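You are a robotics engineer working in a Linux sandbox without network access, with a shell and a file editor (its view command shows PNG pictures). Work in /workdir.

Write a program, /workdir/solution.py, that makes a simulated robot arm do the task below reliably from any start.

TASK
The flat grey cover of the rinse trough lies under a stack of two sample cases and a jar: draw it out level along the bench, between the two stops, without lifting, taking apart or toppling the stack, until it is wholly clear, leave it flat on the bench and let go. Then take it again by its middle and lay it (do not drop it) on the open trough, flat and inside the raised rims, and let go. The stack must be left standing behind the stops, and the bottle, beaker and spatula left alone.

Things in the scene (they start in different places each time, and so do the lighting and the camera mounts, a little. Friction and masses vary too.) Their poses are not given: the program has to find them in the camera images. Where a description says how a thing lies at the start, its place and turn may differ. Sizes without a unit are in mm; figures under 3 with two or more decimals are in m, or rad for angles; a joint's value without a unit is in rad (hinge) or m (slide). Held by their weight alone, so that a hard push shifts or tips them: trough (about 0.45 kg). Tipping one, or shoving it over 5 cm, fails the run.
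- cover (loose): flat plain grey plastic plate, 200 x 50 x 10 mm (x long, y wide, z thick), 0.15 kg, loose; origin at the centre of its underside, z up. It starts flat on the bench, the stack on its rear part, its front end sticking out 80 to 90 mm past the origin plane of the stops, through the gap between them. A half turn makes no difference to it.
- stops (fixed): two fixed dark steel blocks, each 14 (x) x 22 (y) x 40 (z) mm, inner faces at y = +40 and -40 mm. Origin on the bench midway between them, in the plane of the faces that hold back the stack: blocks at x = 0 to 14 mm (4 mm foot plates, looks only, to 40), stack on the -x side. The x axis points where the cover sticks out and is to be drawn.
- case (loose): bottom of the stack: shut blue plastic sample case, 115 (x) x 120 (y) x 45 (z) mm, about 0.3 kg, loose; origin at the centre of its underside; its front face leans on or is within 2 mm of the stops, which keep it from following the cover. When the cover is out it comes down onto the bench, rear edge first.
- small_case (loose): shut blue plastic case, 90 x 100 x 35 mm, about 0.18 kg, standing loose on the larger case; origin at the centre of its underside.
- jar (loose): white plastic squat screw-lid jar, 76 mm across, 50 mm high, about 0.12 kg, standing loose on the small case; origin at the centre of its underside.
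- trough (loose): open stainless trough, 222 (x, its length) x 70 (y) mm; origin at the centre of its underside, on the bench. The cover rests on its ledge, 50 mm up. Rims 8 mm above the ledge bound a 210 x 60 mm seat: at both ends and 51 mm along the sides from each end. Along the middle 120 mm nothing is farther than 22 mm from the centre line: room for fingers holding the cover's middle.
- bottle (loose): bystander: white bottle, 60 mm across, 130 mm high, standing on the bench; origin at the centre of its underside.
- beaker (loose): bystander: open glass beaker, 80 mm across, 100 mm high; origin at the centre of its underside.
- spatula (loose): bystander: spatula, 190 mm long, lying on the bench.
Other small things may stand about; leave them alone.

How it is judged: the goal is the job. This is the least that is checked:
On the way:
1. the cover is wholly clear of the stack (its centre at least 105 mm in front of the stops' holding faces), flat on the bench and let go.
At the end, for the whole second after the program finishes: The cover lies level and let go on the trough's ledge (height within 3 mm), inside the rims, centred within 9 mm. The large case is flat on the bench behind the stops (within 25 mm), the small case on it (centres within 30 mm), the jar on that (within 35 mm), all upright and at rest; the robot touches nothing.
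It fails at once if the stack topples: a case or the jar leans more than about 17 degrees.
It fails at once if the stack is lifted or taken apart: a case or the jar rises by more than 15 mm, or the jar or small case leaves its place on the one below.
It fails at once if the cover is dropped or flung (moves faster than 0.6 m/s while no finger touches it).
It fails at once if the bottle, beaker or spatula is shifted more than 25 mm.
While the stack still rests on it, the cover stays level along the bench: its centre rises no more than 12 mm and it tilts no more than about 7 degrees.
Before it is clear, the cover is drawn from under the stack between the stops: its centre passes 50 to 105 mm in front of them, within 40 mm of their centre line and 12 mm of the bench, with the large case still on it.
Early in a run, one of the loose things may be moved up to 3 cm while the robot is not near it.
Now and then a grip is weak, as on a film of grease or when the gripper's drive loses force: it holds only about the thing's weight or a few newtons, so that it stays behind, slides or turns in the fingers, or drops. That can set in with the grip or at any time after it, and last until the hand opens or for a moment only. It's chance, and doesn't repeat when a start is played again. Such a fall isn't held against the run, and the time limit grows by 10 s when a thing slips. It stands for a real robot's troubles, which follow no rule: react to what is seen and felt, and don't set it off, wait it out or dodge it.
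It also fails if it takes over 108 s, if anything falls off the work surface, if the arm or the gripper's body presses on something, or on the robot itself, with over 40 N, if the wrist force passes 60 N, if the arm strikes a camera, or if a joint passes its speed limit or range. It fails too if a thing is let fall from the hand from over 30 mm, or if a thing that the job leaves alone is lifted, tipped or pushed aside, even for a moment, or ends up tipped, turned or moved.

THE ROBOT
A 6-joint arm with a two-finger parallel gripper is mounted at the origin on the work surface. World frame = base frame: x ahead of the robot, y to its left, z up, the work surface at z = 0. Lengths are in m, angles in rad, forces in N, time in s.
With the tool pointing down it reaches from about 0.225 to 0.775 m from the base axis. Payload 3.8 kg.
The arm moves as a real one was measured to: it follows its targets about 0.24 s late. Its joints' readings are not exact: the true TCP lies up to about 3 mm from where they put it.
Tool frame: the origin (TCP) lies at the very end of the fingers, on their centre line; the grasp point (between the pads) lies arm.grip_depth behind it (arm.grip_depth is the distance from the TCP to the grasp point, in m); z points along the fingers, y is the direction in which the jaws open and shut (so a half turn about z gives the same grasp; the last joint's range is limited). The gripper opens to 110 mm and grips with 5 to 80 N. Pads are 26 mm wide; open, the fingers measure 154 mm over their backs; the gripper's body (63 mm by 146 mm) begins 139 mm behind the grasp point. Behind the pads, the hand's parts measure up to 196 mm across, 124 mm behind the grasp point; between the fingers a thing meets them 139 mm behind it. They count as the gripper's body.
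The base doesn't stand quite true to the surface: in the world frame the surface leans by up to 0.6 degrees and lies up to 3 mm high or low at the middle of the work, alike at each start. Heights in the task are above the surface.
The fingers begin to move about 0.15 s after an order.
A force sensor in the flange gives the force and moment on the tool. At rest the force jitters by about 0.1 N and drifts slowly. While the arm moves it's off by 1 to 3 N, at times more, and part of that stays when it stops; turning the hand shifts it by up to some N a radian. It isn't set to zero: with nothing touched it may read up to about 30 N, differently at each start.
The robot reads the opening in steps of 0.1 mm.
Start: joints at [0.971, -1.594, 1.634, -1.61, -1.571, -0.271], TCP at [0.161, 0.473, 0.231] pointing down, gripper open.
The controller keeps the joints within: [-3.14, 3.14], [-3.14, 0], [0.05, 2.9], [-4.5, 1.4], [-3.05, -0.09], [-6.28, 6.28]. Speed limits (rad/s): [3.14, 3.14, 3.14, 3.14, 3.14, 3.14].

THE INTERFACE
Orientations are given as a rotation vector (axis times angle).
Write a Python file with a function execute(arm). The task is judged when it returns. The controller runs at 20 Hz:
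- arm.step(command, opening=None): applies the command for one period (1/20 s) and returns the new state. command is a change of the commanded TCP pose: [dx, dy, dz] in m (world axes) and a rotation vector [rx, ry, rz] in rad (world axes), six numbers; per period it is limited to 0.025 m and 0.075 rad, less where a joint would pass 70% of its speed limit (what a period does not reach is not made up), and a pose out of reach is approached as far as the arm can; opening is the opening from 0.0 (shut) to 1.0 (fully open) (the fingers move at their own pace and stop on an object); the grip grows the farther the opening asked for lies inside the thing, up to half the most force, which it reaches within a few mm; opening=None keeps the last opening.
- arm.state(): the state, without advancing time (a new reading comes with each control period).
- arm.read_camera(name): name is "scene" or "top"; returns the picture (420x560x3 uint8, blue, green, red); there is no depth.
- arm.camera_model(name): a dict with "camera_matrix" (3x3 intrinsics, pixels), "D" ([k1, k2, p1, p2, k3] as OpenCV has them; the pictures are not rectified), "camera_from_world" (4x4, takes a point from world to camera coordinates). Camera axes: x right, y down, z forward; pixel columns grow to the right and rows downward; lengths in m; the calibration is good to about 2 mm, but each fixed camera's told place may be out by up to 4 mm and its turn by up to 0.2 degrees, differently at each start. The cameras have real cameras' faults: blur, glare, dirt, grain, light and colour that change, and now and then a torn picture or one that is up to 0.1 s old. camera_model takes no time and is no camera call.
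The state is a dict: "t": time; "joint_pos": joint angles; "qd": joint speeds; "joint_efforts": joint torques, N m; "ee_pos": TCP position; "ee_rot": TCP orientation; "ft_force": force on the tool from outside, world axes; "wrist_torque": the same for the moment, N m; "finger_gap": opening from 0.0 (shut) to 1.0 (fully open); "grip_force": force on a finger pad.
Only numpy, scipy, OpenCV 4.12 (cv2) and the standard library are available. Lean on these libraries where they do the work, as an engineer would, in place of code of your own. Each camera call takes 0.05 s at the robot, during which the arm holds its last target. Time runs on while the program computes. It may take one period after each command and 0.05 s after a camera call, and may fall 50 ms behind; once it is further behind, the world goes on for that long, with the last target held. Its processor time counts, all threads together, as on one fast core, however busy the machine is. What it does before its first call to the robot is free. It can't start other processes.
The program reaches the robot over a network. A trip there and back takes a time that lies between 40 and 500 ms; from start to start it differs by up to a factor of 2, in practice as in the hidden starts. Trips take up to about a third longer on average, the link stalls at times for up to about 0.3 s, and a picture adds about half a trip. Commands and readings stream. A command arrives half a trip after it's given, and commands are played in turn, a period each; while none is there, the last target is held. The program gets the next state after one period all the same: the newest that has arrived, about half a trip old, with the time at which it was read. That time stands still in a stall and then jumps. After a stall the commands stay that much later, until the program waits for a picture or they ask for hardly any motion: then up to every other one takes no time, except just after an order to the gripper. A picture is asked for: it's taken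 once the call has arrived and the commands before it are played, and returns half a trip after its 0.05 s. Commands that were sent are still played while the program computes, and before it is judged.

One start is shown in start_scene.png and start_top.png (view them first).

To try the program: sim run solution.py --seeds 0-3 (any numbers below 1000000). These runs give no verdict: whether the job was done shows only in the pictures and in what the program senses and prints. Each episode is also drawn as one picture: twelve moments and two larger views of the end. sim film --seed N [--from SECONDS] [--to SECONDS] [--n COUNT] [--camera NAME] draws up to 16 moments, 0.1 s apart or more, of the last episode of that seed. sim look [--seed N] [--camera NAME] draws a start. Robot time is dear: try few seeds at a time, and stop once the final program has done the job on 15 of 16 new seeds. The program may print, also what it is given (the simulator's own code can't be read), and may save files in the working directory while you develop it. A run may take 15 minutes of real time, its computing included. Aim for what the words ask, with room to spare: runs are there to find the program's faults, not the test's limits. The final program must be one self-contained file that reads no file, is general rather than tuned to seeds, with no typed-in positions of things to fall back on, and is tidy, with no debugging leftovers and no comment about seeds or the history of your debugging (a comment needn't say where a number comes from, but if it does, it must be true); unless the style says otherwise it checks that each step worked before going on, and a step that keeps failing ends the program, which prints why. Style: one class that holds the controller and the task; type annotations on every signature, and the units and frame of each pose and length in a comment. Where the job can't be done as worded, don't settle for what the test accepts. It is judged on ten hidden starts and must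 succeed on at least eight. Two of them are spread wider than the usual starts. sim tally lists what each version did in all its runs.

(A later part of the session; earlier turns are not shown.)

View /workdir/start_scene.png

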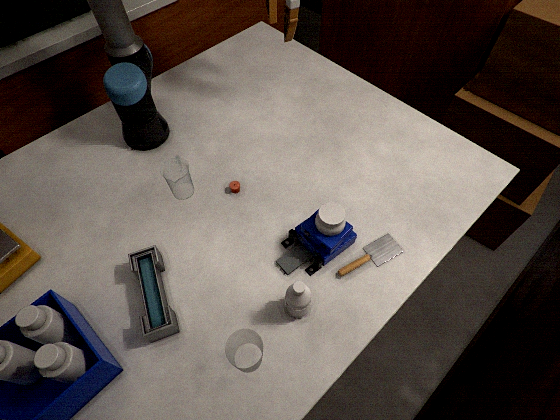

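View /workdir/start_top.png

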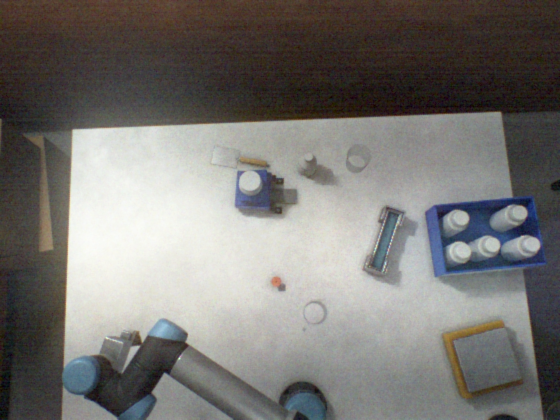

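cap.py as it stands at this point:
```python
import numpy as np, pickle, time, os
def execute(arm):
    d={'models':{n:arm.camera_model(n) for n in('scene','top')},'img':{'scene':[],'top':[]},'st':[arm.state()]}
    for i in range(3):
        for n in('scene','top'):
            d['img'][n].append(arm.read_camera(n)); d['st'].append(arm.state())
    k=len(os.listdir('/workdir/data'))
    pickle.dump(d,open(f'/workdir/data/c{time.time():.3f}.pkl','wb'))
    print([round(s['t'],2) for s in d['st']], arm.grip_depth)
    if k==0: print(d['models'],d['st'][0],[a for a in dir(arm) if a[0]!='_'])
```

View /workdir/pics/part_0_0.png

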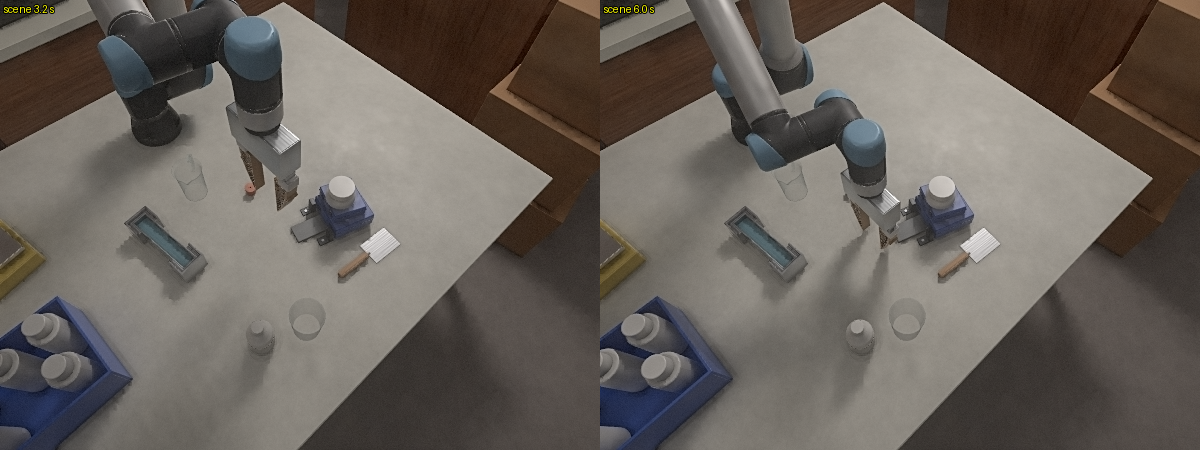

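```bash
cd /workdir; mv data data0; mkdir data; cat > cap.py <<'E'
import numpy as np, pickle, time
def execute(arm):
    d={'models':{n:arm.camera_model(n) for n in('scene','top')},'img':{'scene':[],'top':[]}}
    for n in('scene','top'): d['img'][n].append(arm.read_camera(n))
    pickle.dump(d,open('/workdir/last.pkl','wb'))
E
for s in 106 112 116 121 122 123 124 128 132 138 139 140 144 148 152 156; do sim run cap.py --seeds $s >/dev/null; mv last.pkl data/s$s.pkl; done; mv data0/* data/; rmdir data0; ls data | wc -l
cat > vis.py <<'E'
import numpy as np, cv2
from scipy.spatial.transform import Rotation
Array=np.ndarray
def turn(yaw): 
    c,s=np.cos(yaw),np.sin(yaw); return np.array([[c,-s],[s,c]])
def place(pose,pts): return np.asarray(pts,float)@turn(pose[2]).T+pose[:2]
def rect(x0,x1,y0,y1): return np.array([[x0,y0],[x1,y0],[x1,y1],[x0,y1]],float)
def circle(r,n=16):
    a=np.arange(n)*2*np.pi/n; return r*np.c_[np.cos(a),np.sin(a)]
def pairs(*rows):
    return np.array(rows,float)
def mirror(rows,x=True):
    r=np.array(rows,float)*1e-3
    r=np.vstack([r,r*[1,-1,1,-1]])
    if x: r=np.vstack([r,r*[-1,1,-1,1]])
    return np.unique(r,axis=0)
def ring(a,b,n=16): return np.hstack([circle(a,n),circle(b,n)])
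def trough_model(zw=.038,ix=.096,iy=.018):
    half=np.array([[60,-22],[60,-35],[111,-35],[111,35],[60,35],[60,22]])*1e-3
    body=np.vstack([half,-half])
    rim=np.array([[60,-30],[60,-35],[111,-35],[111,35],[60,35],[60,30],[105,30],[105,-30]])*1e-3
    return [([body],0,zw),([body,rect(-ix,ix,-iy,iy)[::-1]],zw,.05),([rim,-rim],.05,.058)]
TROUGH=trough_model()
COVER=[([rect(-.1,.1,-.025,.025)],0,.01)]
STOPS=[([rect(0,.04,.04,.062),rect(0,.04,-.062,-.04)],0,.004),([rect(0,.014,.04,.062),rect(0,.014,-.062,-.04)],.004,.04)]
P_TROUGH=[('teal',.045,mirror([(x,0,x,32) for x in(10,30,50,70,85)]+[(82,0,108,0),(82,6,108,6)])),
  ('dark',.04,mirror([(x,10,x,50) for x in(20,80)]+[(85,0,135,0)]))]
P_STACK=[('blue',.055,mirror([(-20,48,-20,85),(-60,50,-60,85),(-100,48,-100,85),(-103,30,-140,30),(-10,10,45,10)],False)),
  ('dark',.004,mirror([(24,51,24,74),(34,51,52,51),(34,46,48,36)],False)),
  ('dark',.008,mirror([(55,17,55,34),(72,17,72,34),(72,10,98,10),(72,0,98,0)],False))]
P_COVER=[('dark',.008,mirror([(x,19,x,32) for x in(10,30,50,70,90)]+[(93,y,108,y) for y in(0,9,17)]))]
P_BEAKER=[('edge',0.,ring(.033,.044,24)),('edge',.1,ring(.035,.046,24))]
P_BOTTLE=[('edge',0.,ring(.025,.036,16)),('edge',.085,ring(.025,.036,16)),('edge',.13,ring(.009,.02,12))]
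P_SPATULA=[('warm',.012,mirror([(x,0,x,20) for x in(10,30,50,70,88)]+[(88,0,112,0)],False)),
  ('edge',.002,mirror([(x,27,x,41) for x in(-80,-55,-30,-12)]+[(-86,15,-104,15),(-12,22,6,22)],False))]
CAP={'teal':.15,'dark':.3,'blue':.3,'warm':.25,'edge':.08}
class V:
    def __init__(s,models): s.cams=models; s.bench=0.0; s.hidden={}
    def project(s,cam,xy,z):
        m=s.cams[cam]; T=m['camera_from_world']; xy=np.asarray(xy)
        p=xy@T[:3,:2].T+T[:3,2]*(z+s.bench)+T[:3,3]
        p=p@m['camera_matrix'].T
        return p[...,:2]/p[...,2:]
    def homog(s,cam,z):
        m=s.cams[cam]; T=m['camera_from_world']
        return m['camera_matrix']@np.c_[T[:3,:2],T[:3,2]*(z+s.bench)+T[:3,3]]
    def features(s,img):
        b,g,r=cv2.split(np.log(cv2.GaussianBlur(img.astype(np.float32),(0,0),.7)+12))
        h,w=b.shape; c=(slice(h//3,3*h//4),slice(w//3,2*w//3))
        b,g,r=[x-np.median(x[c]) for x in(b,g,r)]
        d=-(b+g+r)/3
        return {'dark':d,'edge':d,'teal':g-r-abs(b-g),'blue':b-(g+r)/2,'warm':r-b}
    def match(s,feats,probes,centre,half,yaws,cell):
        n=np.ceil(np.broadcast_to(half,2)/cell).astype(int); pad=int(max(abs(p[2]).max() for p in probes)*1.42/cell)+2
        org=np.asarray(centre)-(n+pad)*cell; w,h=2*n+1
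        G=np.array([[cell,0,org[0]],[0,cell,org[1]],[0,0,1]])
        maps=[(cv2.warpPerspective(f[k]/CAP[k],s.homog(cam,z)@G,(w+2*pad,h+2*pad),flags=cv2.INTER_LINEAR|cv2.WARP_INVERSE_MAP,borderValue=np.nan),k,p) for cam,f in feats.items() for k,z,p in probes]
        N=sum(len(m[2]) for m in maps); best=(-9,None)
        for yaw in yaws:
            sc=np.zeros((h,w),np.float32)
            for m,k,p in maps:
                for a,b,c,d in (np.rint(p.reshape(-1,2)@turn(yaw).T/cell).astype(int)+pad).reshape(-1,4):
                    x=m[b:b+h,a:a+w]-m[d:d+h,c:c+w]
                    cv2.patchNaNs(x,0)
                    sc+=np.clip(abs(x) if k=='edge' else x,-1,1)
            _,top,_,at=cv2.minMaxLoc(sc)
            if top/N>best[0]: best=(top/N,np.r_[org+(np.array(at)+pad)*cell,yaw])
        return best[1],best[0]
    def faces(s,cam,bodies):
        eye=np.linalg.inv(s.cams[cam]['camera_from_world'])[:2,3]; out=[]
        for model,pose,lift in bodies:
            for rings,z0,z1 in model:
                sides=[];tops=[]
                for r in rings:
                    w=place(pose,r); lo=s.project(cam,w,z0+lift); hi=s.project(cam,w,z1+lift); tops.append(hi)
                    for i in range(len(w)):
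                        e=w[i]-w[i-1]; v=eye-(w[i]+w[i-1])/2
                        sides.append((np.hypot(*v),e[1]*v[0]-e[0]*v[1]>0,np.array([lo[i-1],lo[i],hi[i],hi[i-1]])))
                base=len(out)+1
                out+=[(base+i,[sides[i][2]] if sides[i][1] else []) for i in np.argsort([-x[0] for x in sides])]
                out.append((len(out)+1,tops))
        return out
    def cover_maps(s,cam,bodies,box,sig):
        S=4; x,y,w,h=box; lab=np.zeros((h*S,w*S),np.uint8); F=s.faces(cam,bodies)
        for k,polys in F:
            if polys: cv2.fillPoly(lab,[np.rint((((p-[x,y])+.5)*S-.5)*16).astype(np.int32) for p in polys],int(k),shift=4)
        return lab,len(F)+1
    def fit(s,cam,img,bodies,usable=None,iters=8,dbg=None):
        sig={'scene':.9,'top':1.3}[cam]; S=4
        *rest,(model,pose,lift)=bodies; pose=pose.copy()
        pts=np.vstack([p for _,ps in s.faces(cam,bodies[-1:]) for p in ps]).astype(np.float32)
        m=np.zeros(img.shape[:2],np.uint8)
        for _,ps in s.faces(cam,bodies[-1:]):
            if ps: cv2.fillPoly(m,[np.rint(p).astype(np.int32) for p in ps],1)
        m=cv2.dilate(m,np.ones((9,9),np.uint8))
        if usable is not None: m&=usable
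        box=x,y,w,h=cv2.boundingRect(cv2.dilate(m,np.ones((7,7),np.uint8))); sel=m[y:y+h,x:x+w]>0
        obs=np.sqrt(cv2.GaussianBlur(img.astype(np.float32),(0,0),.7)[y:y+h,x:x+w][sel]+5)
        pix=(np.arange(h*S)[:,None]//S*w+np.arange(w*S)//S)
        yy,xx=np.nonzero(sel); knots=np.unique(np.c_[xx,yy]//14,axis=0)*14+7
        rbf=np.exp(-((xx[:,None]-knots[:,0])**2+(yy[:,None]-knots[:,1])**2)/(2*8.**2)); rbf/=rbf.sum(1,keepdims=True)
        def shares(p):
            lab,K=s.cover_maps(cam,rest+[(model,p,lift)],box,sig)
            c=np.bincount((pix*K+lab).ravel(),minlength=h*w*K).reshape(h,w,K).astype(np.float32)/S**2
            return c
        def design(p,used=None):
            c=shares(p)
            if used is None: used=np.r_[0,1+np.flatnonzero(c[...,1:].sum((0,1))>1)]
            c=cv2.GaussianBlur(np.ascontiguousarray(c[...,used]),(0,0),sig).reshape(h,w,-1)[sel]
            return np.hstack([c[:,1:],c[:,:1]*rbf]),used
        wt=np.ones(len(obs)); steps=np.diag([.0015,.0015,.02])
        for it in range(iters):
            A,used=design(pose); Aw=A*wt[:,None]; N=np.linalg.inv(Aw.T@A+.02*np.eye(A.shape[1])); mu=obs.mean(0)
            col=N@Aw.T@(obs-mu); res=obs-mu-A@col
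            J=np.stack([(design(pose+d/2,used)[0]-design(pose-d/2,used)[0])@col for d in steps])
            J-=A@(N@(Aw.T@J))
            Jw=(J*wt[:,None]).reshape(3,-1); d=np.linalg.lstsq(Jw@J.reshape(3,-1).T,Jw@res.ravel(),rcond=None)[0]
            d=np.clip(d*1.3,-2,2); pose+=d@steps
            e=np.linalg.norm(res,axis=1); wt=1/(1+(e/(2.5*np.median(e)))**2)
            if it>1 and abs(d).max()<.06: break
        if dbg is not None:
            o=np.zeros((2,h,w,3)); o[0][sel]=obs**2; o[1][sel]=(obs-res)**2; dbg.append(np.hstack(o))
        return pose,float(np.mean(e)/np.linalg.norm(obs-mu,axis=1).mean())
E
cat > t1.py <<'E'
from vis import *
import pickle,glob,time
cv2.setNumThreads(1)
out={};D=[]
for i,f in enumerate(sorted(glob.glob('data/*.pkl'))):
    d=pickle.load(open(f,'rb')); v=V(d['models']); v.bench=.002; im={c:np.median(d['img'][c],0) for c in d['img']}
    t=time.time(); F={c:v.features(im[c]) for c in im}
    tr,s1=v.match(F,P_TROUGH,(.52,0),(.32,.55),np.radians(np.arange(0,180,6)),.005)
    st,s2=v.match(F,P_STACK,(.52,0),(.32,.55),np.radians(np.arange(0,360,8)),.005)
    t1=time.time(); r={}
    for c in im:
        p,_=v.match({c:F[c]},P_TROUGH,tr[:2],.015,tr[2]+np.radians(np.arange(-6,7,2)),.002)
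        r[c]=v.fit(c,im[c],[(TROUGH,p,0)],dbg=D if c=='scene' else None,iters=12)
    print(i,f[5:9],np.round(tr,3),round(s1,2),np.round(st,3),round(s2,2),np.round((r['top'][0]-r['scene'][0])*[1e3,1e3,57.3],1),round(r['scene'][1],2),round(r['top'][1],2),round(t1-t,2),round(time.time()-t1,2))
    out[f]=(r['scene'][0],r['top'][0],st)
pickle.dump(out,open('t1.pkl','wb'))
T=[]
for o in D[:24]:
    c=np.zeros((110,200,3)); o=o[:110,:200]; c[:o.shape[0],:o.shape[1]]=o*200/np.percentile(o,98); T.append(cv2.resize(np.clip(c,0,255).astype(np.uint8),None,fx=2.5,fy=2.5,interpolation=cv2.INTER_CUBIC))
cv2.imwrite('z.png',np.vstack([np.hstack(T[i:i+4]) for i in range(0,24,4)]))
E
OMP_NUM_THREADS=1 python3 t1.py
```

View /workdir/z.png

```text
36
0 c179 [ 0.545 -0.12   3.037] 0.94 [0.55  0.26  4.747] 0.89 [-2.3 -3.6  1.1] 0.25 0.31 0.17 0.53
1 c179 [ 0.55  -0.26   0.419] 0.99 [0.585 0.19  5.027] 0.89 [-9.6  8.8  0.1] 0.33 0.24 0.16 0.69
2 c179 [ 0.475 -0.245  0.209] 0.99 [0.615 0.185 4.468] 0.89 [ 4.  -2.8  0.1] 0.24 0.28 0.17 0.54
3 c179 [ 0.385 -0.205  0.105] 1.0 [0.6   0.145 4.468] 0.8 [ 4.6 -2.4  0.3] 0.33 0.35 0.17 0.54
4 c179 [ 0.605 -0.31   0.   ] 1.0 [0.46  0.275 4.747] 0.91 [-4.5 -5.1 -0.1] 0.28 0.22 0.17 0.59
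5 c179 [ 0.465 -0.27   2.827] 0.98 [0.53  0.195 4.468] 0.92 [ 0.3 -0.7  0.4] 0.29 0.2 0.19 0.58
6 c179 [ 0.5   -0.2    2.723] 0.99 [0.575 0.325 4.608] 0.94 [ 0.6 -0.   2.2] 0.31 0.26 0.24 0.6
7 c179 [ 0.415 -0.175  2.827] 0.98 [0.54  0.19  4.468] 0.92 [-1.6  4.8  1.7] 0.39 0.23 0.18 0.5
8 c179 [ 0.565 -0.225  2.932] 0.92 [0.66  0.15  4.887] 0.93 [-6.4  0.5 -0.2] 0.29 0.19 0.16 0.53
9 c179 [ 0.57  -0.265  0.419] 0.96 [0.68  0.09  4.887] 0.87 [ 4.7 -2.1  0. ] 0.29 0.32 0.18 0.62
10 c179 [ 0.485 -0.195  0.419] 1.0 [0.585 0.09  4.468] 0.86 [-7.3 -1.6  0.5] 0.29 0.25 0.18 0.53
11 c179 [ 0.615 -0.32   0.   ] 0.97 [0.48  0.195 4.468] 0.9 [-4.5  0.9  0.4] 0.33 0.2 0.16 0.59
12 c179 [ 0.595 -0.18   0.314] 0.87 [0.455 0.31  4.468] 0.93 [-4.4 -1.4 -1.3] 0.46 0.21 0.25 0.61
13 c179 [ 0.52 -0.24  0.  ] 1.0 [0.615 0.275 4.608] 0.92 [ 1.6  0.5 -0.4] 0.26 0.32 0.15 0.47
14 c179 [ 0.465 -0.17   3.037] 1.0 [0.52  0.27  4.887] 0.92 [-4.8  1.4  0. ] 0.18 0.2 0.16 0.43
15 c179 [ 0.495 -0.09   0.419] 0.94 [0.55  0.125 4.328] 0.93 [-7.   5.2 -0.6] 0.22 0.18 0.15 0.49
16 c179 [ 0.45  -0.16   3.037] 0.88 [0.615 0.23  4.608] 0.95 [-8.  -5.6 -1.5] 0.28 0.3 0.16 0.42
17 c179 [ 0.41  -0.29   2.723] 0.94 [0.48  0.2   4.468] 0.9 [-3.8 -0.1  0.3] 0.3 0.2 0.18 0.47
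18 c179 [ 0.385 -0.32   0.   ] 0.87 [0.485 0.13  4.608] 0.84 [-11.4   1.3  -0.2] 0.38 0.49 0.15 0.5
19 c179 [ 0.37 -0.28  0.  ] 0.88 [0.555 0.26  4.468] 0.92 [ 4.9  3.4 -0.3] 0.26 0.25 0.16 0.45
20 s106 [ 0.48  -0.24   2.827] 0.98 [0.7   0.065 4.747] 0.94 [ 1.  -2.6 -0.2] 0.33 0.25 0.15 0.48
21 s112 [ 0.42  -0.2    0.314] 0.97 [0.46  0.285 4.328] 0.85 [-1.2  7.7  0.1] 0.3 0.2 0.15 0.5
22 s116 [ 0.645 -0.25   0.314] 0.8 [0.45  0.225 5.027] 0.84 [-5.8  1.9  0.4] 0.29 0.24 0.16 0.57
23 s121 [ 0.54  -0.315  0.   ] 1.0 [0.625 0.085 4.887] 0.9 [-0.7 -6.8  2.8] 0.33 0.19 0.16 0.54
24 s122 [ 0.45  -0.17   0.314] 0.98 [0.56  0.11  4.468] 0.92 [-8.4 -0.3  0.6] 0.31 0.19 0.22 0.53
25 s123 [ 0.485 -0.31   0.105] 0.89 [0.525 0.23  4.468] 0.93 [-13.4   4.5  -1.9] 0.29 0.39 0.16 0.51
26 s124 [ 0.5   -0.35   2.932] 0.84 [0.67  0.155 4.887] 0.92 [11.7 -5.8 -1.5] 0.32 0.27 0.18 0.55
27 s128 [ 0.62  -0.175  0.419] 0.95 [0.625 0.26  4.608] 0.94 [-4.  -3.7  0.3] 0.3 0.19 0.15 0.52
28 s132 [ 0.66  -0.18   0.314] 0.96 [0.57  0.185 4.887] 0.95 [ 3.9 -1.3  0.2] 0.24 0.33 0.18 0.68
29 s138 [ 0.445 -0.31   0.   ] 1.0 [0.605 0.24  4.887] 0.9 [4.1 1.  1.5] 0.34 0.31 0.16 0.46
30 s139 [ 0.44  -0.105  0.419] 0.99 [0.5   0.15  4.328] 0.89 [-0.6 -3.5 -0. ] 0.23 0.21 0.15 0.46
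31 s140 [ 0.44  -0.15   2.827] 0.99 [0.54  0.325 4.608] 0.88 [-6.2  3.8  1.8] 0.31 0.24 0.15 0.44
32 s144 [ 0.535 -0.25   2.827] 0.87 [0.59  0.16  4.468] 0.77 [-9.  -7.3  0.6] 0.31 0.21 0.15 0.5
33 s148 [ 0.55 -0.34  0.  ] 0.89 [0.665 0.135 4.747] 0.91 [-1.5 -3.1  2.2] 0.41 0.37 0.15 0.55
34 s152 [ 0.54  -0.145  2.827] 0.63 [0.495 0.16  4.747] 0.82 [-19.9   4.8   0.9] 0.23 0.22 0.15 0.52
35 s156 [ 0.43  -0.38   0.209] 0.72 [0.45  0.07  4.468] 0.87 [ 1.1 -0.3 -1.6] 0.31 0.26 0.21 0.59
```

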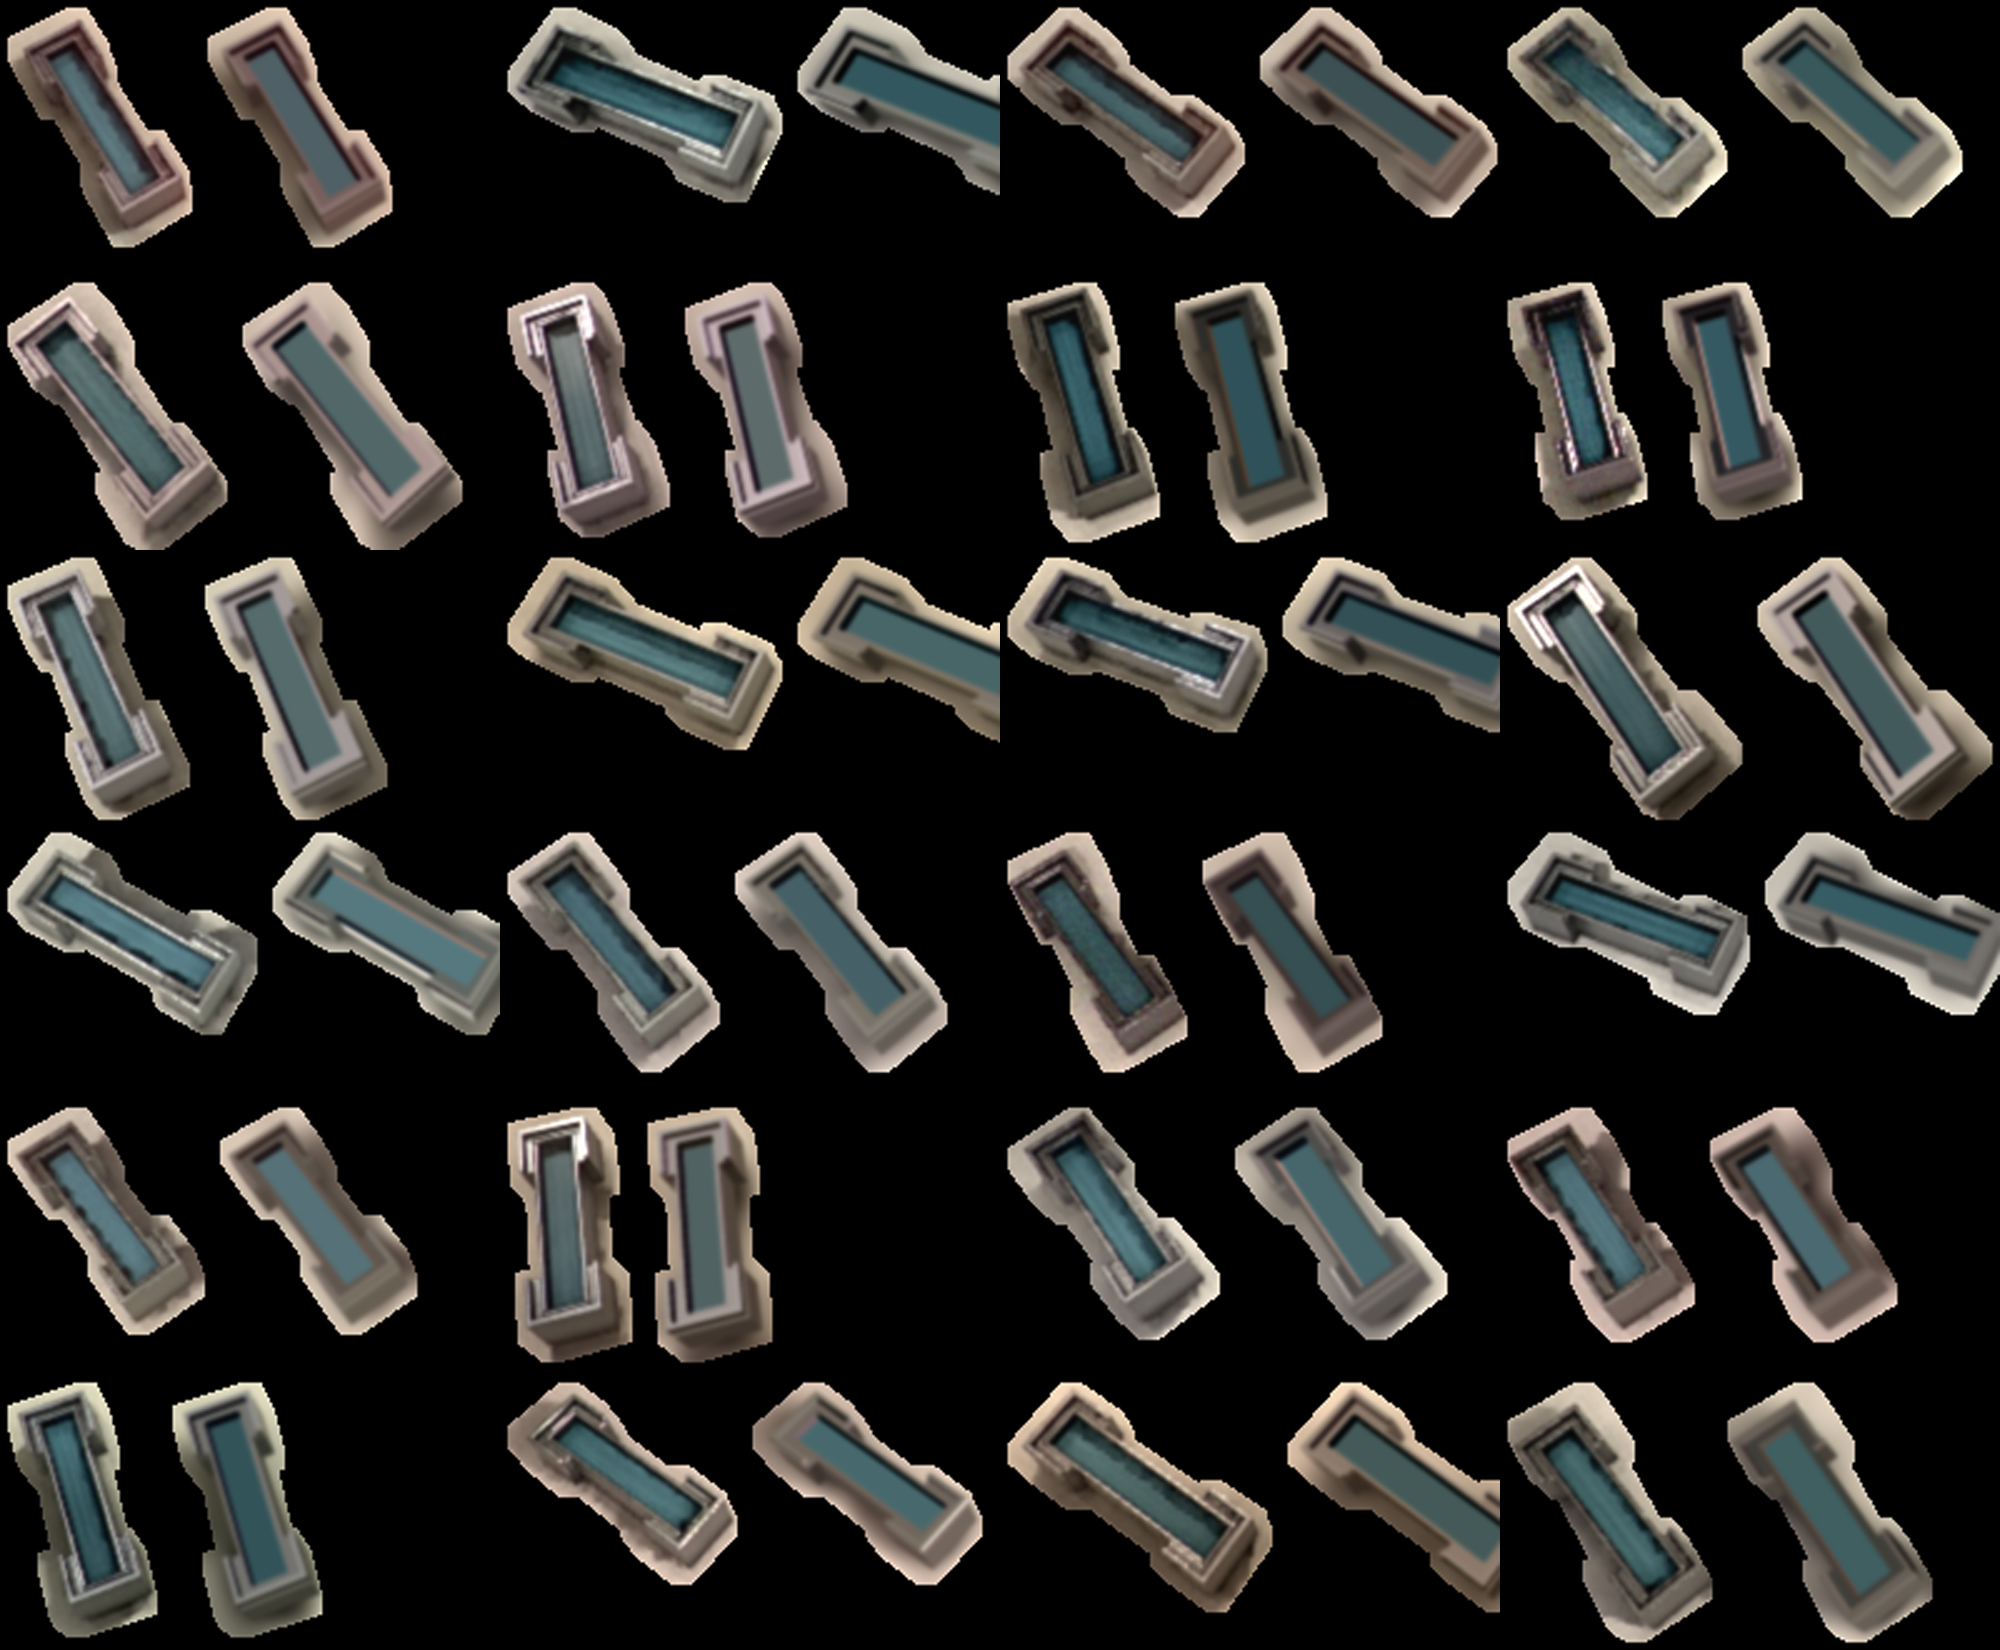

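```bash
cd /workdir; cat > t2.py <<'E'
from vis import *
import pickle,glob,time
from multiprocessing import Pool
cv2.setNumThreads(1)
P=pickle.load(open('t1.pkl','rb')); fs=sorted(P)
def run(a):
    M=trough_model(*a); r=[]
    for f in fs[::2]:
        d=pickle.load(open(f,'rb')); v=V(d['models']); v.bench=.002
        r.append([v.fit(c,np.median(d['img'][c],0),[(M,P[f][k],0)],iters=6)[1] for k,c in enumerate(('scene','top'))])
    return a,np.mean(r,0).round(4)
if __name__=='__main__':
    rows=[]
    for k,c in enumerate(('scene','top')):
        A=[]
        for f in fs:
            d=pickle.load(open(f,'rb')); v=V(d['models']); v.bench=.002; p=P[f][k].copy()
            if np.cos(p[2])<0:p[2]+=np.pi
            G=np.eye(3); G[:2,:2]=turn(p[2])*.00025; G[:2,2]=place(p,[-.15,-.06])
            im=np.median(d['img'][c],0).astype(np.float32)
            o=cv2.warpPerspective(im,v.homog(c,.05)@G,(1200,480),flags=cv2.INTER_CUBIC|cv2.WARP_INVERSE_MAP); A.append(o/o.mean())
        o=np.clip(np.median(A,0)*150,0,255).astype(np.uint8)
        for x in range(0,1200,40): cv2.line(o,(x,0),(x,10),(0,0,255))
        rows.append(o)
    cv2.imwrite('z.png',np.vstack(rows))
    with Pool(4) as p:
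        for r in p.map(run,[(z,x,y) for z in(.028,.033,.038) for x in(.09,.093,.096) for y in(.016,.018,.0195)]): print(r)
E
OMP_NUM_THREADS=1 python3 t2.py
```

View /workdir/z.png

```text
((0.028, 0.09, 0.016), array([0.2927, 0.2555]))
((0.028, 0.09, 0.018), array([0.2938, 0.2559]))
((0.028, 0.09, 0.0195), array([0.308 , 0.2574]))
((0.028, 0.093, 0.016), array([0.2841, 0.2526]))
((0.028, 0.093, 0.018), array([0.2821, 0.2512]))
((0.028, 0.093, 0.0195), array([0.2966, 0.2533]))
((0.028, 0.096, 0.016), array([0.2787, 0.2516]))
((0.028, 0.096, 0.018), array([0.2735, 0.2502]))
((0.028, 0.096, 0.0195), array([0.2867, 0.251 ]))
((0.033, 0.09, 0.016), array([0.2907, 0.2553]))
((0.033, 0.09, 0.018), array([0.2953, 0.2558]))
((0.033, 0.09, 0.0195), array([0.3114, 0.2569]))
((0.033, 0.093, 0.016), array([0.2811, 0.2518]))
((0.033, 0.093, 0.018), array([0.2827, 0.2509]))
((0.033, 0.093, 0.0195), array([0.2983, 0.253 ]))
((0.033, 0.096, 0.016), array([0.2776, 0.2517]))
((0.033, 0.096, 0.018), array([0.2764, 0.2499]))
((0.033, 0.096, 0.0195), array([0.2915, 0.2513]))
((0.038, 0.09, 0.016), array([0.2887, 0.2553]))
((0.038, 0.09, 0.018), array([0.2964, 0.2562]))
((0.038, 0.09, 0.0195), array([0.3152, 0.2584]))
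((0.038, 0.093, 0.016), array([0.2791, 0.2526]))
((0.038, 0.093, 0.018), array([0.284 , 0.2512]))
((0.038, 0.093, 0.0195), array([0.3031, 0.2541]))
((0.038, 0.096, 0.016), array([0.2812, 0.2525]))
((0.038, 0.096, 0.018), array([0.2825, 0.2526]))
((0.038, 0.096, 0.0195), array([0.3001, 0.2521]))
```

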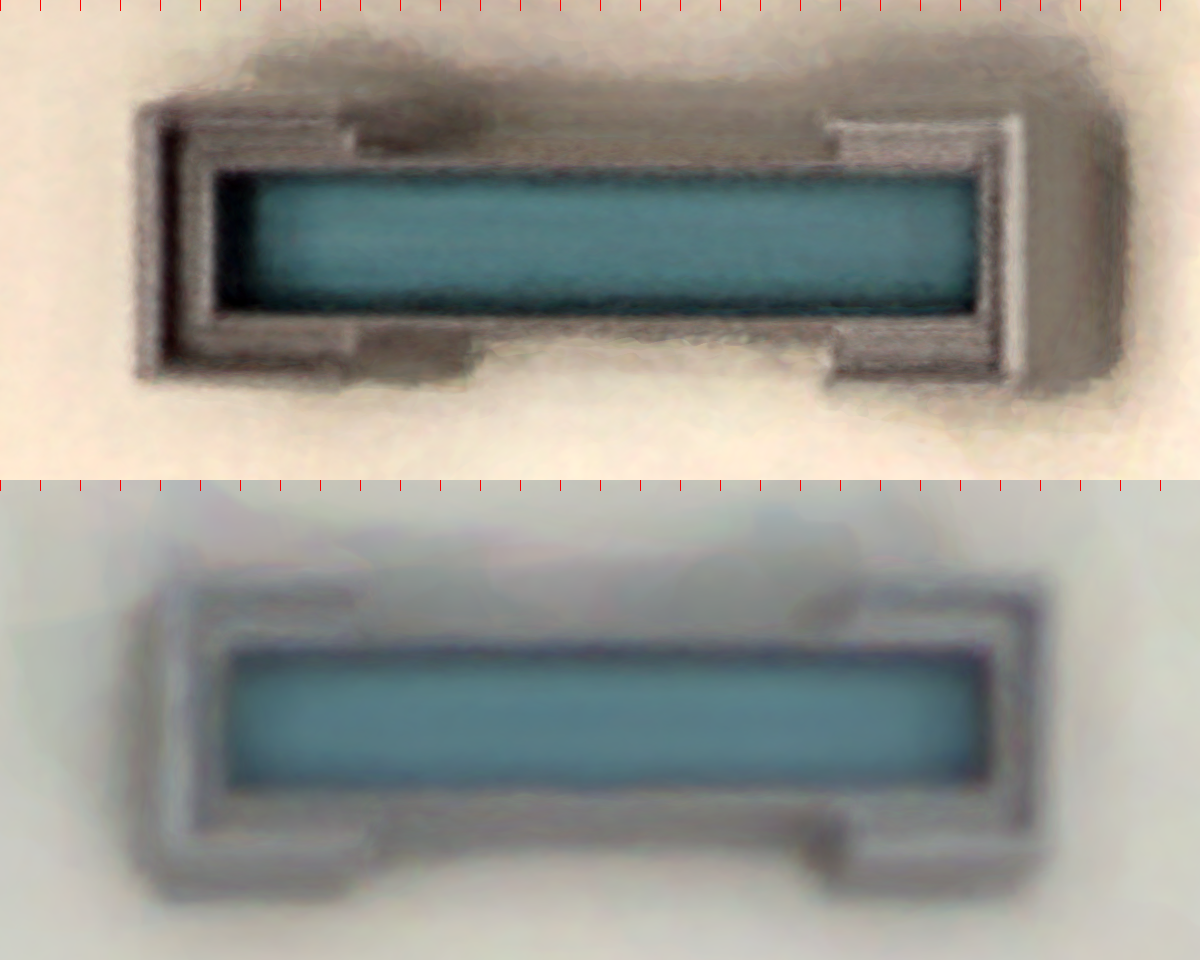

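```bash
cd /workdir; python3 - <<'E'
s=open('vis.py').read()
s=s.replace("zw=.038,ix=.096","zw=.030,ix=.095")
s=s.replace("return [([body],0,zw),","return [([body],0,zw),([rect(-ix+.009,ix-.009,-iy+.005,iy-.005)],zw,zw),")
s=s.replace("P_STACK=","P_BASIN=[('dark',.05,mirror([(x,15.5,x,20.5) for x in(5,20,35,50,65,75,85)]+[(92,y,98,y) for y in(0,4,8,12)])),('teal',.05,mirror([(x,12,x,24) for x in(20,80)]+[(80,0,102,0)]))]\nP_STACK=",1)
s=s.replace("cell):\n        n=","cell,soft=1):\n        n=").replace("f[k]/CAP[k]","f[k]/CAP[k]/soft")
open('vis.py','w').write(s)
E
cat > t1.py <<'E'
from vis import *
import pickle,glob,time
from multiprocessing import Pool
cv2.setNumThreads(1)
def region(v,c,pose,poly,z0,z1):
    m=np.zeros((420,560),np.uint8); w=place(pose,poly)
    cv2.fillConvexPoly(m,cv2.convexHull(np.rint(np.vstack([v.project(c,w,z0),v.project(c,w,z1)])).astype(np.int32)),1); return m
def run(f):
    d=pickle.load(open(f,'rb')); v=V(d['models']); v.bench=.002; im={c:np.median(d['img'][c],0) for c in d['img']}
    F={c:v.features(im[c]) for c in im}; W=((.52,0),(.32,.55))
    tr,s1=v.match(F,P_TROUGH,*W,np.radians(np.arange(0,180,6)),.005)
    st,s2=v.match(F,P_STACK,*W,np.radians(np.arange(0,360,8)),.005)
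    r={};S={};C={};D=[];pp={}
    for c in im:
        p,_=v.match({c:F[c]},P_BASIN,tr[:2],.015,tr[2]+np.radians(np.arange(-6,7,1)),.001,3); pp[c]=p
        r[c]=v.fit(c,im[c],[(TROUGH,p,0)],iters=12,dbg=D)
        p,_=v.match({c:F[c]},P_STACK[1:],st[:2],.012,st[2]+np.radians(np.arange(-8,9,2)),.002,3)
        u=1-(region(v,c,p,rect(-.12,.001,-.07,.07),.01,.06)|region(v,c,p,rect(0,.1,-.028,.028),0,.01))
        S[c]=v.fit(c,im[c],[(STOPS,p,0)],u,dbg=D); p=S[c][0]
        u=1-(region(v,c,p,rect(-.15,.02,-.07,.07),0,.06)|region(v,c,p,rect(0,.043,.037,.065),0,.01)|region(v,c,p,rect(0,.043,-.065,-.037),0,.01))
        C[c]=v.fit(c,im[c],[(COVER,np.r_[place(p,[-.015,0]),p[2]],0)],u,dbg=D)
    k=[1e3,1e3,57.3]; df=lambda r:np.round((r['top'][0]-r['scene'][0])*k,1)
    rel=lambda c:np.round(np.r_[(place(C[c][0],[.1,0])-S[c][0][:2])@turn(S[c][0][2]),C[c][0][2]-S[c][0][2]]*k,1)
    msg=f"{f[5:9]} init {np.round((pp['scene']-r['scene'][0])*k,1)} tr {df(r)} {r['scene'][1]:.2f} st {df(S)} rel {rel('scene')} {rel('top')}"
    o=np.clip(im['scene']*170/np.median(im['scene'][150:300,150:350]),0,255).astype(np.uint8); o=cv2.resize(o,None,fx=2,fy=2)
    def dr(p,poly,z,col): cv2.polylines(o,[np.rint(v.project('scene',place(p,poly),z)*2+.5).astype(np.int32)],True,col)
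    sc=[]
    for pr,poly,col,ys in((P_BEAKER,circle(.04),(0,255,0),[0]),(P_BOTTLE,circle(.03),(0,0,255),[0]),(P_SPATULA,rect(-.095,.095,-.033,.033),(255,0,0),np.radians(np.arange(0,360,8)))):
        p,s=v.match(F,pr,(.55,0),(.35,.55),ys,.004); dr(p,poly,0,col); sc.append(round(s,2))
    dr(C['scene'][0],COVER[0][0][0],.01,(0,255,255))
    return msg+str(sc),(r['scene'][0],r['top'][0],st),cv2.resize(o[200:820,160:960],None,fx=.41,fy=.41,interpolation=cv2.INTER_AREA)
fs=sorted(glob.glob('data/*.pkl'))
with Pool(4) as p: R=p.map(run,fs)
for i,r in enumerate(R): print(i,r[0])
pickle.dump({f:r[1] for f,r in zip(fs,R)},open('t1.pkl','wb'))
cv2.imwrite('z.png',np.vstack([np.hstack([r[2] for r in R[i:i+6]]) for i in range(0,36,6)]))
E
OMP_NUM_THREADS=1 python3 t1.py
```

View /workdir/z.png

```text
0 c179 init [1.1 0.5 0.6] tr [-0.  -4.7  0.4] 0.21 st [-1.9  3.7  0.6] rel [84.3  0.9  2.3] [90.2 -0.8 -2.1][0.94, 0.93, 0.96]
1 c179 init [-0.5  0.8  0.4] tr [-6.4  6.6 -0.2] 0.30 st [-7.5 11.5  3.6] rel [80.6  0.7  2.1] [85.4 -0.8  1.1][0.93, 0.93, 1.0]
2 c179 init [1.9 0.4 0. ] tr [ 6.3 -4.9  0.8] 0.20 st [ 4.  -0.7  1.8] rel [86.1 -1.3 -4.8] [86.2  0.1 -0. ][0.95, 0.93, 0.98]
3 c179 init [1.9 1.3 0.8] tr [ 6.5 -1.   0.6] 0.30 st [5.7 3.9 0. ] rel [87.3 -0.2  0.4] [73.9  2.9 -2.9][0.93, 0.91, 0.91]
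4 c179 init [-0.7  0.2  0.2] tr [-2.8 -4.4 -0. ] 0.24 st [-6.3 -0.4  2. ] rel [86.1 -0.3  2.1] [88.6  3.6 -1.4][0.94, 0.93, 1.0]
5 c179 init [-0.1 -0.5 -0.3] tr [ 0.4 -2.3 -0.6] 0.29 st [-2.5 -2.5  1.9] rel [85.2 -2.2 -0.1] [86.8 -1.1  0.9][0.94, 0.94, 1.0]
6 c179 init [ 2.   2.6 -0.1] tr [ 0.9 -0.2  1.1] 0.21 st [-4.3  0.9  1.9] rel [85.4  2.6  0.6] [85.4  4.8 -0.1][0.94, 0.94, 0.95]
7 c179 init [4.4 2.  0.6] tr [-1.8  0.9 -0.2] 0.29 st [-2.2  3.1  1.2] rel [79.  -3.   3.4] [84.8 -3.5  0.1][0.93, 0.92, 1.0]
8 c179 init [-0.7 -1.3  0.6] tr [-5.4  0.4  0.3] 0.24 st [-7.1  2.6  0.9] rel [86.2 -0.5  1. ] [89.8  0.  -4.8][0.92, 0.94, 0.96]
9 c179 init [-0.4  1.5  1. ] tr [ 8.1 -3.4 -0.4] 0.25 st [5.3 0.7 3.4] rel [87.   6.4  4.6] [90.3  1.8  6. ][0.94, 0.96, 1.0]
10 c179 init [-0.3  0.5  1.1] tr [-4.4 -4.1 -0.3] 0.27 st [-10.1   3.5   1.4] rel [81.  -8.4 -1.1] [89.2 -1.2 -1.6][0.93, 0.93, 1.0]
11 c179 init [-0.5 -0.5 -0.3] tr [-4.4  1.8 -0. ] 0.31 st [-7.3  3.9  1.7] rel [81.1  2.5  1.9] [83.5  4.9 -2.4][0.91, 0.9, 1.0]
12 c179 init [ 0.1 -2.6 -0.3] tr [-4.4  3.3 -0.6] 0.38 st [-9.8  8.   4.5] rel [86.2 -4.6  0.2] [80.8 -7.4 -4.9][0.92, 0.92, 1.0]
13 c179 init [-0.2  1.7  0.2] tr [ 5.3 -0.9 -0.2] 0.24 st [3.2 7.  2.2] rel [78.8 -0.1  0. ] [84.4 -1.3 -6.5][0.93, 0.92, 0.99]
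14 c179 init [1.8 0.2 0. ] tr [-2.4 -0.  -0.2] 0.18 st [-5.3  2.8  0.9] rel [84.7 -0.4  1.9] [87.5  2.1 -1. ][0.93, 0.92, 1.0]
15 c179 init [1.1 0.4 0.1] tr [-4.8  3.3 -0.9] 0.22 st [-5.4  3.5  2.1] rel [86.5 -2.8  0.4] [87.3 -2.4 -1.1][0.91, 0.89, 0.98]
16 c179 init [ 1.7 -2.2 -0.2] tr [-6.9 -7.  -1.8] 0.21 st [-7.6 -3.3  1.8] rel [85.3 -2.7  3.2] [90.  -3.1 -2.2][0.89, 0.89, 0.92]
17 c179 init [ 0.  -0.1 -1.1] tr [-3.5  0.1  0.5] 0.30 st [-8.   4.7  2.4] rel [86.8 -0.1  1.5] [90.6 -0.1 -0.7][0.93, 0.92, 1.0]
18 c179 init [1.9 2.2 0.7] tr [-10.9   5.8  -0.1] 0.31 st [-10.5   8.6   0.9] rel [82.2 -2.3  2.8] [85.1 -0.6 -0.9][0.93, 0.97, 0.99]
19 c179 init [ 1.6 -1.2 -0.4] tr [ 5.2  3.4 -0.8] 0.20 st [1.8 6.7 1.8] rel [82.4  0.2  0.7] [86.9  0.7 -1.7][0.92, 0.91, 0.95]
20 s106 init [ 0.4 -0.4 -0.2] tr [ 2.5 -6.5 -0.5] 0.31 st [-1.7 -0.9  2.6] rel [88.5 -3.7  1.5] [88.6 -2.9  1.1][0.98, 0.95, 1.0]
21 s112 init [ 0.6  0.2 -0.3] tr [-2.2  5.5 -0. ] 0.24 st [-4.5  9.8  3.6] rel [79.3  0.7  0.6] [81.  -1.9 -1.9][0.95, 0.93, 0.97]
22 s116 init [-1.4  1.7  0.2] tr [-3.  -0.1 -0.1] 0.26 st [-5.4  6.2  1.8] rel [81.2  1.8  4.6] [87.2  1.2  1.1][0.91, 0.9, 1.0]
23 s121 init [0.1 1.8 0.2] tr [  0.5 -10.5   1. ] 0.26 st [-5.9 -6.9  0.8] rel [83.8  1.3  0.7] [87.8  0.8 -2.5][0.92, 0.92, 0.91]
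24 s122 init [0.8 0.4 0.7] tr [-9.2 -3.5  0.6] 0.25 st [-10.2   1.9   1.3] rel [87.7 -2.3 -0.5] [92.5 -2.9 -4.9][0.92, 0.91, 0.95]
25 s123 init [ 0.5  2.3 -0.2] tr [ 2.8  4.4 -1.1] 0.22 st [-0.1  9.1  0.7] rel [79.4 -1.5 -1.8] [86.5  0.6 -3.8][0.92, 0.89, 0.98]
26 s124 init [ 0.5 -0.2 -0.4] tr [ 9.1 -5.4 -0.1] 0.23 st [ 7.8 -5.9  1.6] rel [86.7  4.8  2.7] [88.7  5.4 -0.6][0.91, 0.91, 0.91]
27 s128 init [-1.1 -0.5  0. ] tr [-0.6 -4.3  0.2] 0.29 st [-5.1  1.7  2.6] rel [85.6  1.2 -0.5] [82.8  1.2 -3.3][0.93, 0.92, 1.0]
28 s132 init [0.6 0.6 0.2] tr [ 7.1 -1.8  0.1] 0.20 st [ 1.6  5.9 -0.4] rel [84.3  3.8  2. ] [94.   6.   0.5][0.92, 0.92, 0.93]
29 s138 init [1.4 1.2 0.3] tr [ 4.6 -2.   0.4] 0.25 st [ 2.4  5.7 -0.9] rel [85.  -0.8 -0.1] [94.2  1.6 -1.5][0.93, 0.91, 1.0]
30 s139 init [ 1.9  0.7 -0.5] tr [ 2.4 -3.7  0.5] 0.21 st [ 0.7 -2.5  2.6] rel [88.9 -3.9  1.5] [91.2 -5.5 -2.2][0.92, 0.93, 1.0]
31 s140 init [2.3 0.7 0.3] tr [-5.3  0.2  0.6] 0.21 st [-7.7  6.1  0.3] rel [82.3 -4.  -1.8] [86.3  0.8  0.2][0.92, 0.91, 1.0]
32 s144 init [ 0.4 -0.7 -0.4] tr [-9.3 -7.8  0.4] 0.31 st [-13.2  -5.5   0.8] rel [83.9 -1.2  3.4] [84.2 -0.7 -3. ][0.91, 0.91, 0.92]
33 s148 init [-0.3 -0.7 -0.2] tr [ 1.9  1.5 -2.2] 0.27 st [-1.9  3.6  0.9] rel [82.   1.1 -0.5] [91.8  2.8 -4.9][0.9, 0.92, 1.0]
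34 s152 init [ 0.8 -0.2 -0.1] tr [-15.6   2.5   0.6] 0.19 st [-16.3   3.8   0.9] rel [84.4  0.7  1.3] [84.5  2.8 -3.8][0.96, 0.91, 0.75]
35 s156 init [ 2.1 -0.6 -0. ] tr [ 4.3 -0.5 -1. ] 0.28 st [-0.5  0.8  0.1] rel [82.9 -0.  -1. ] [84.6  4.9  1.2][0.91, 0.93, 0.95]
```

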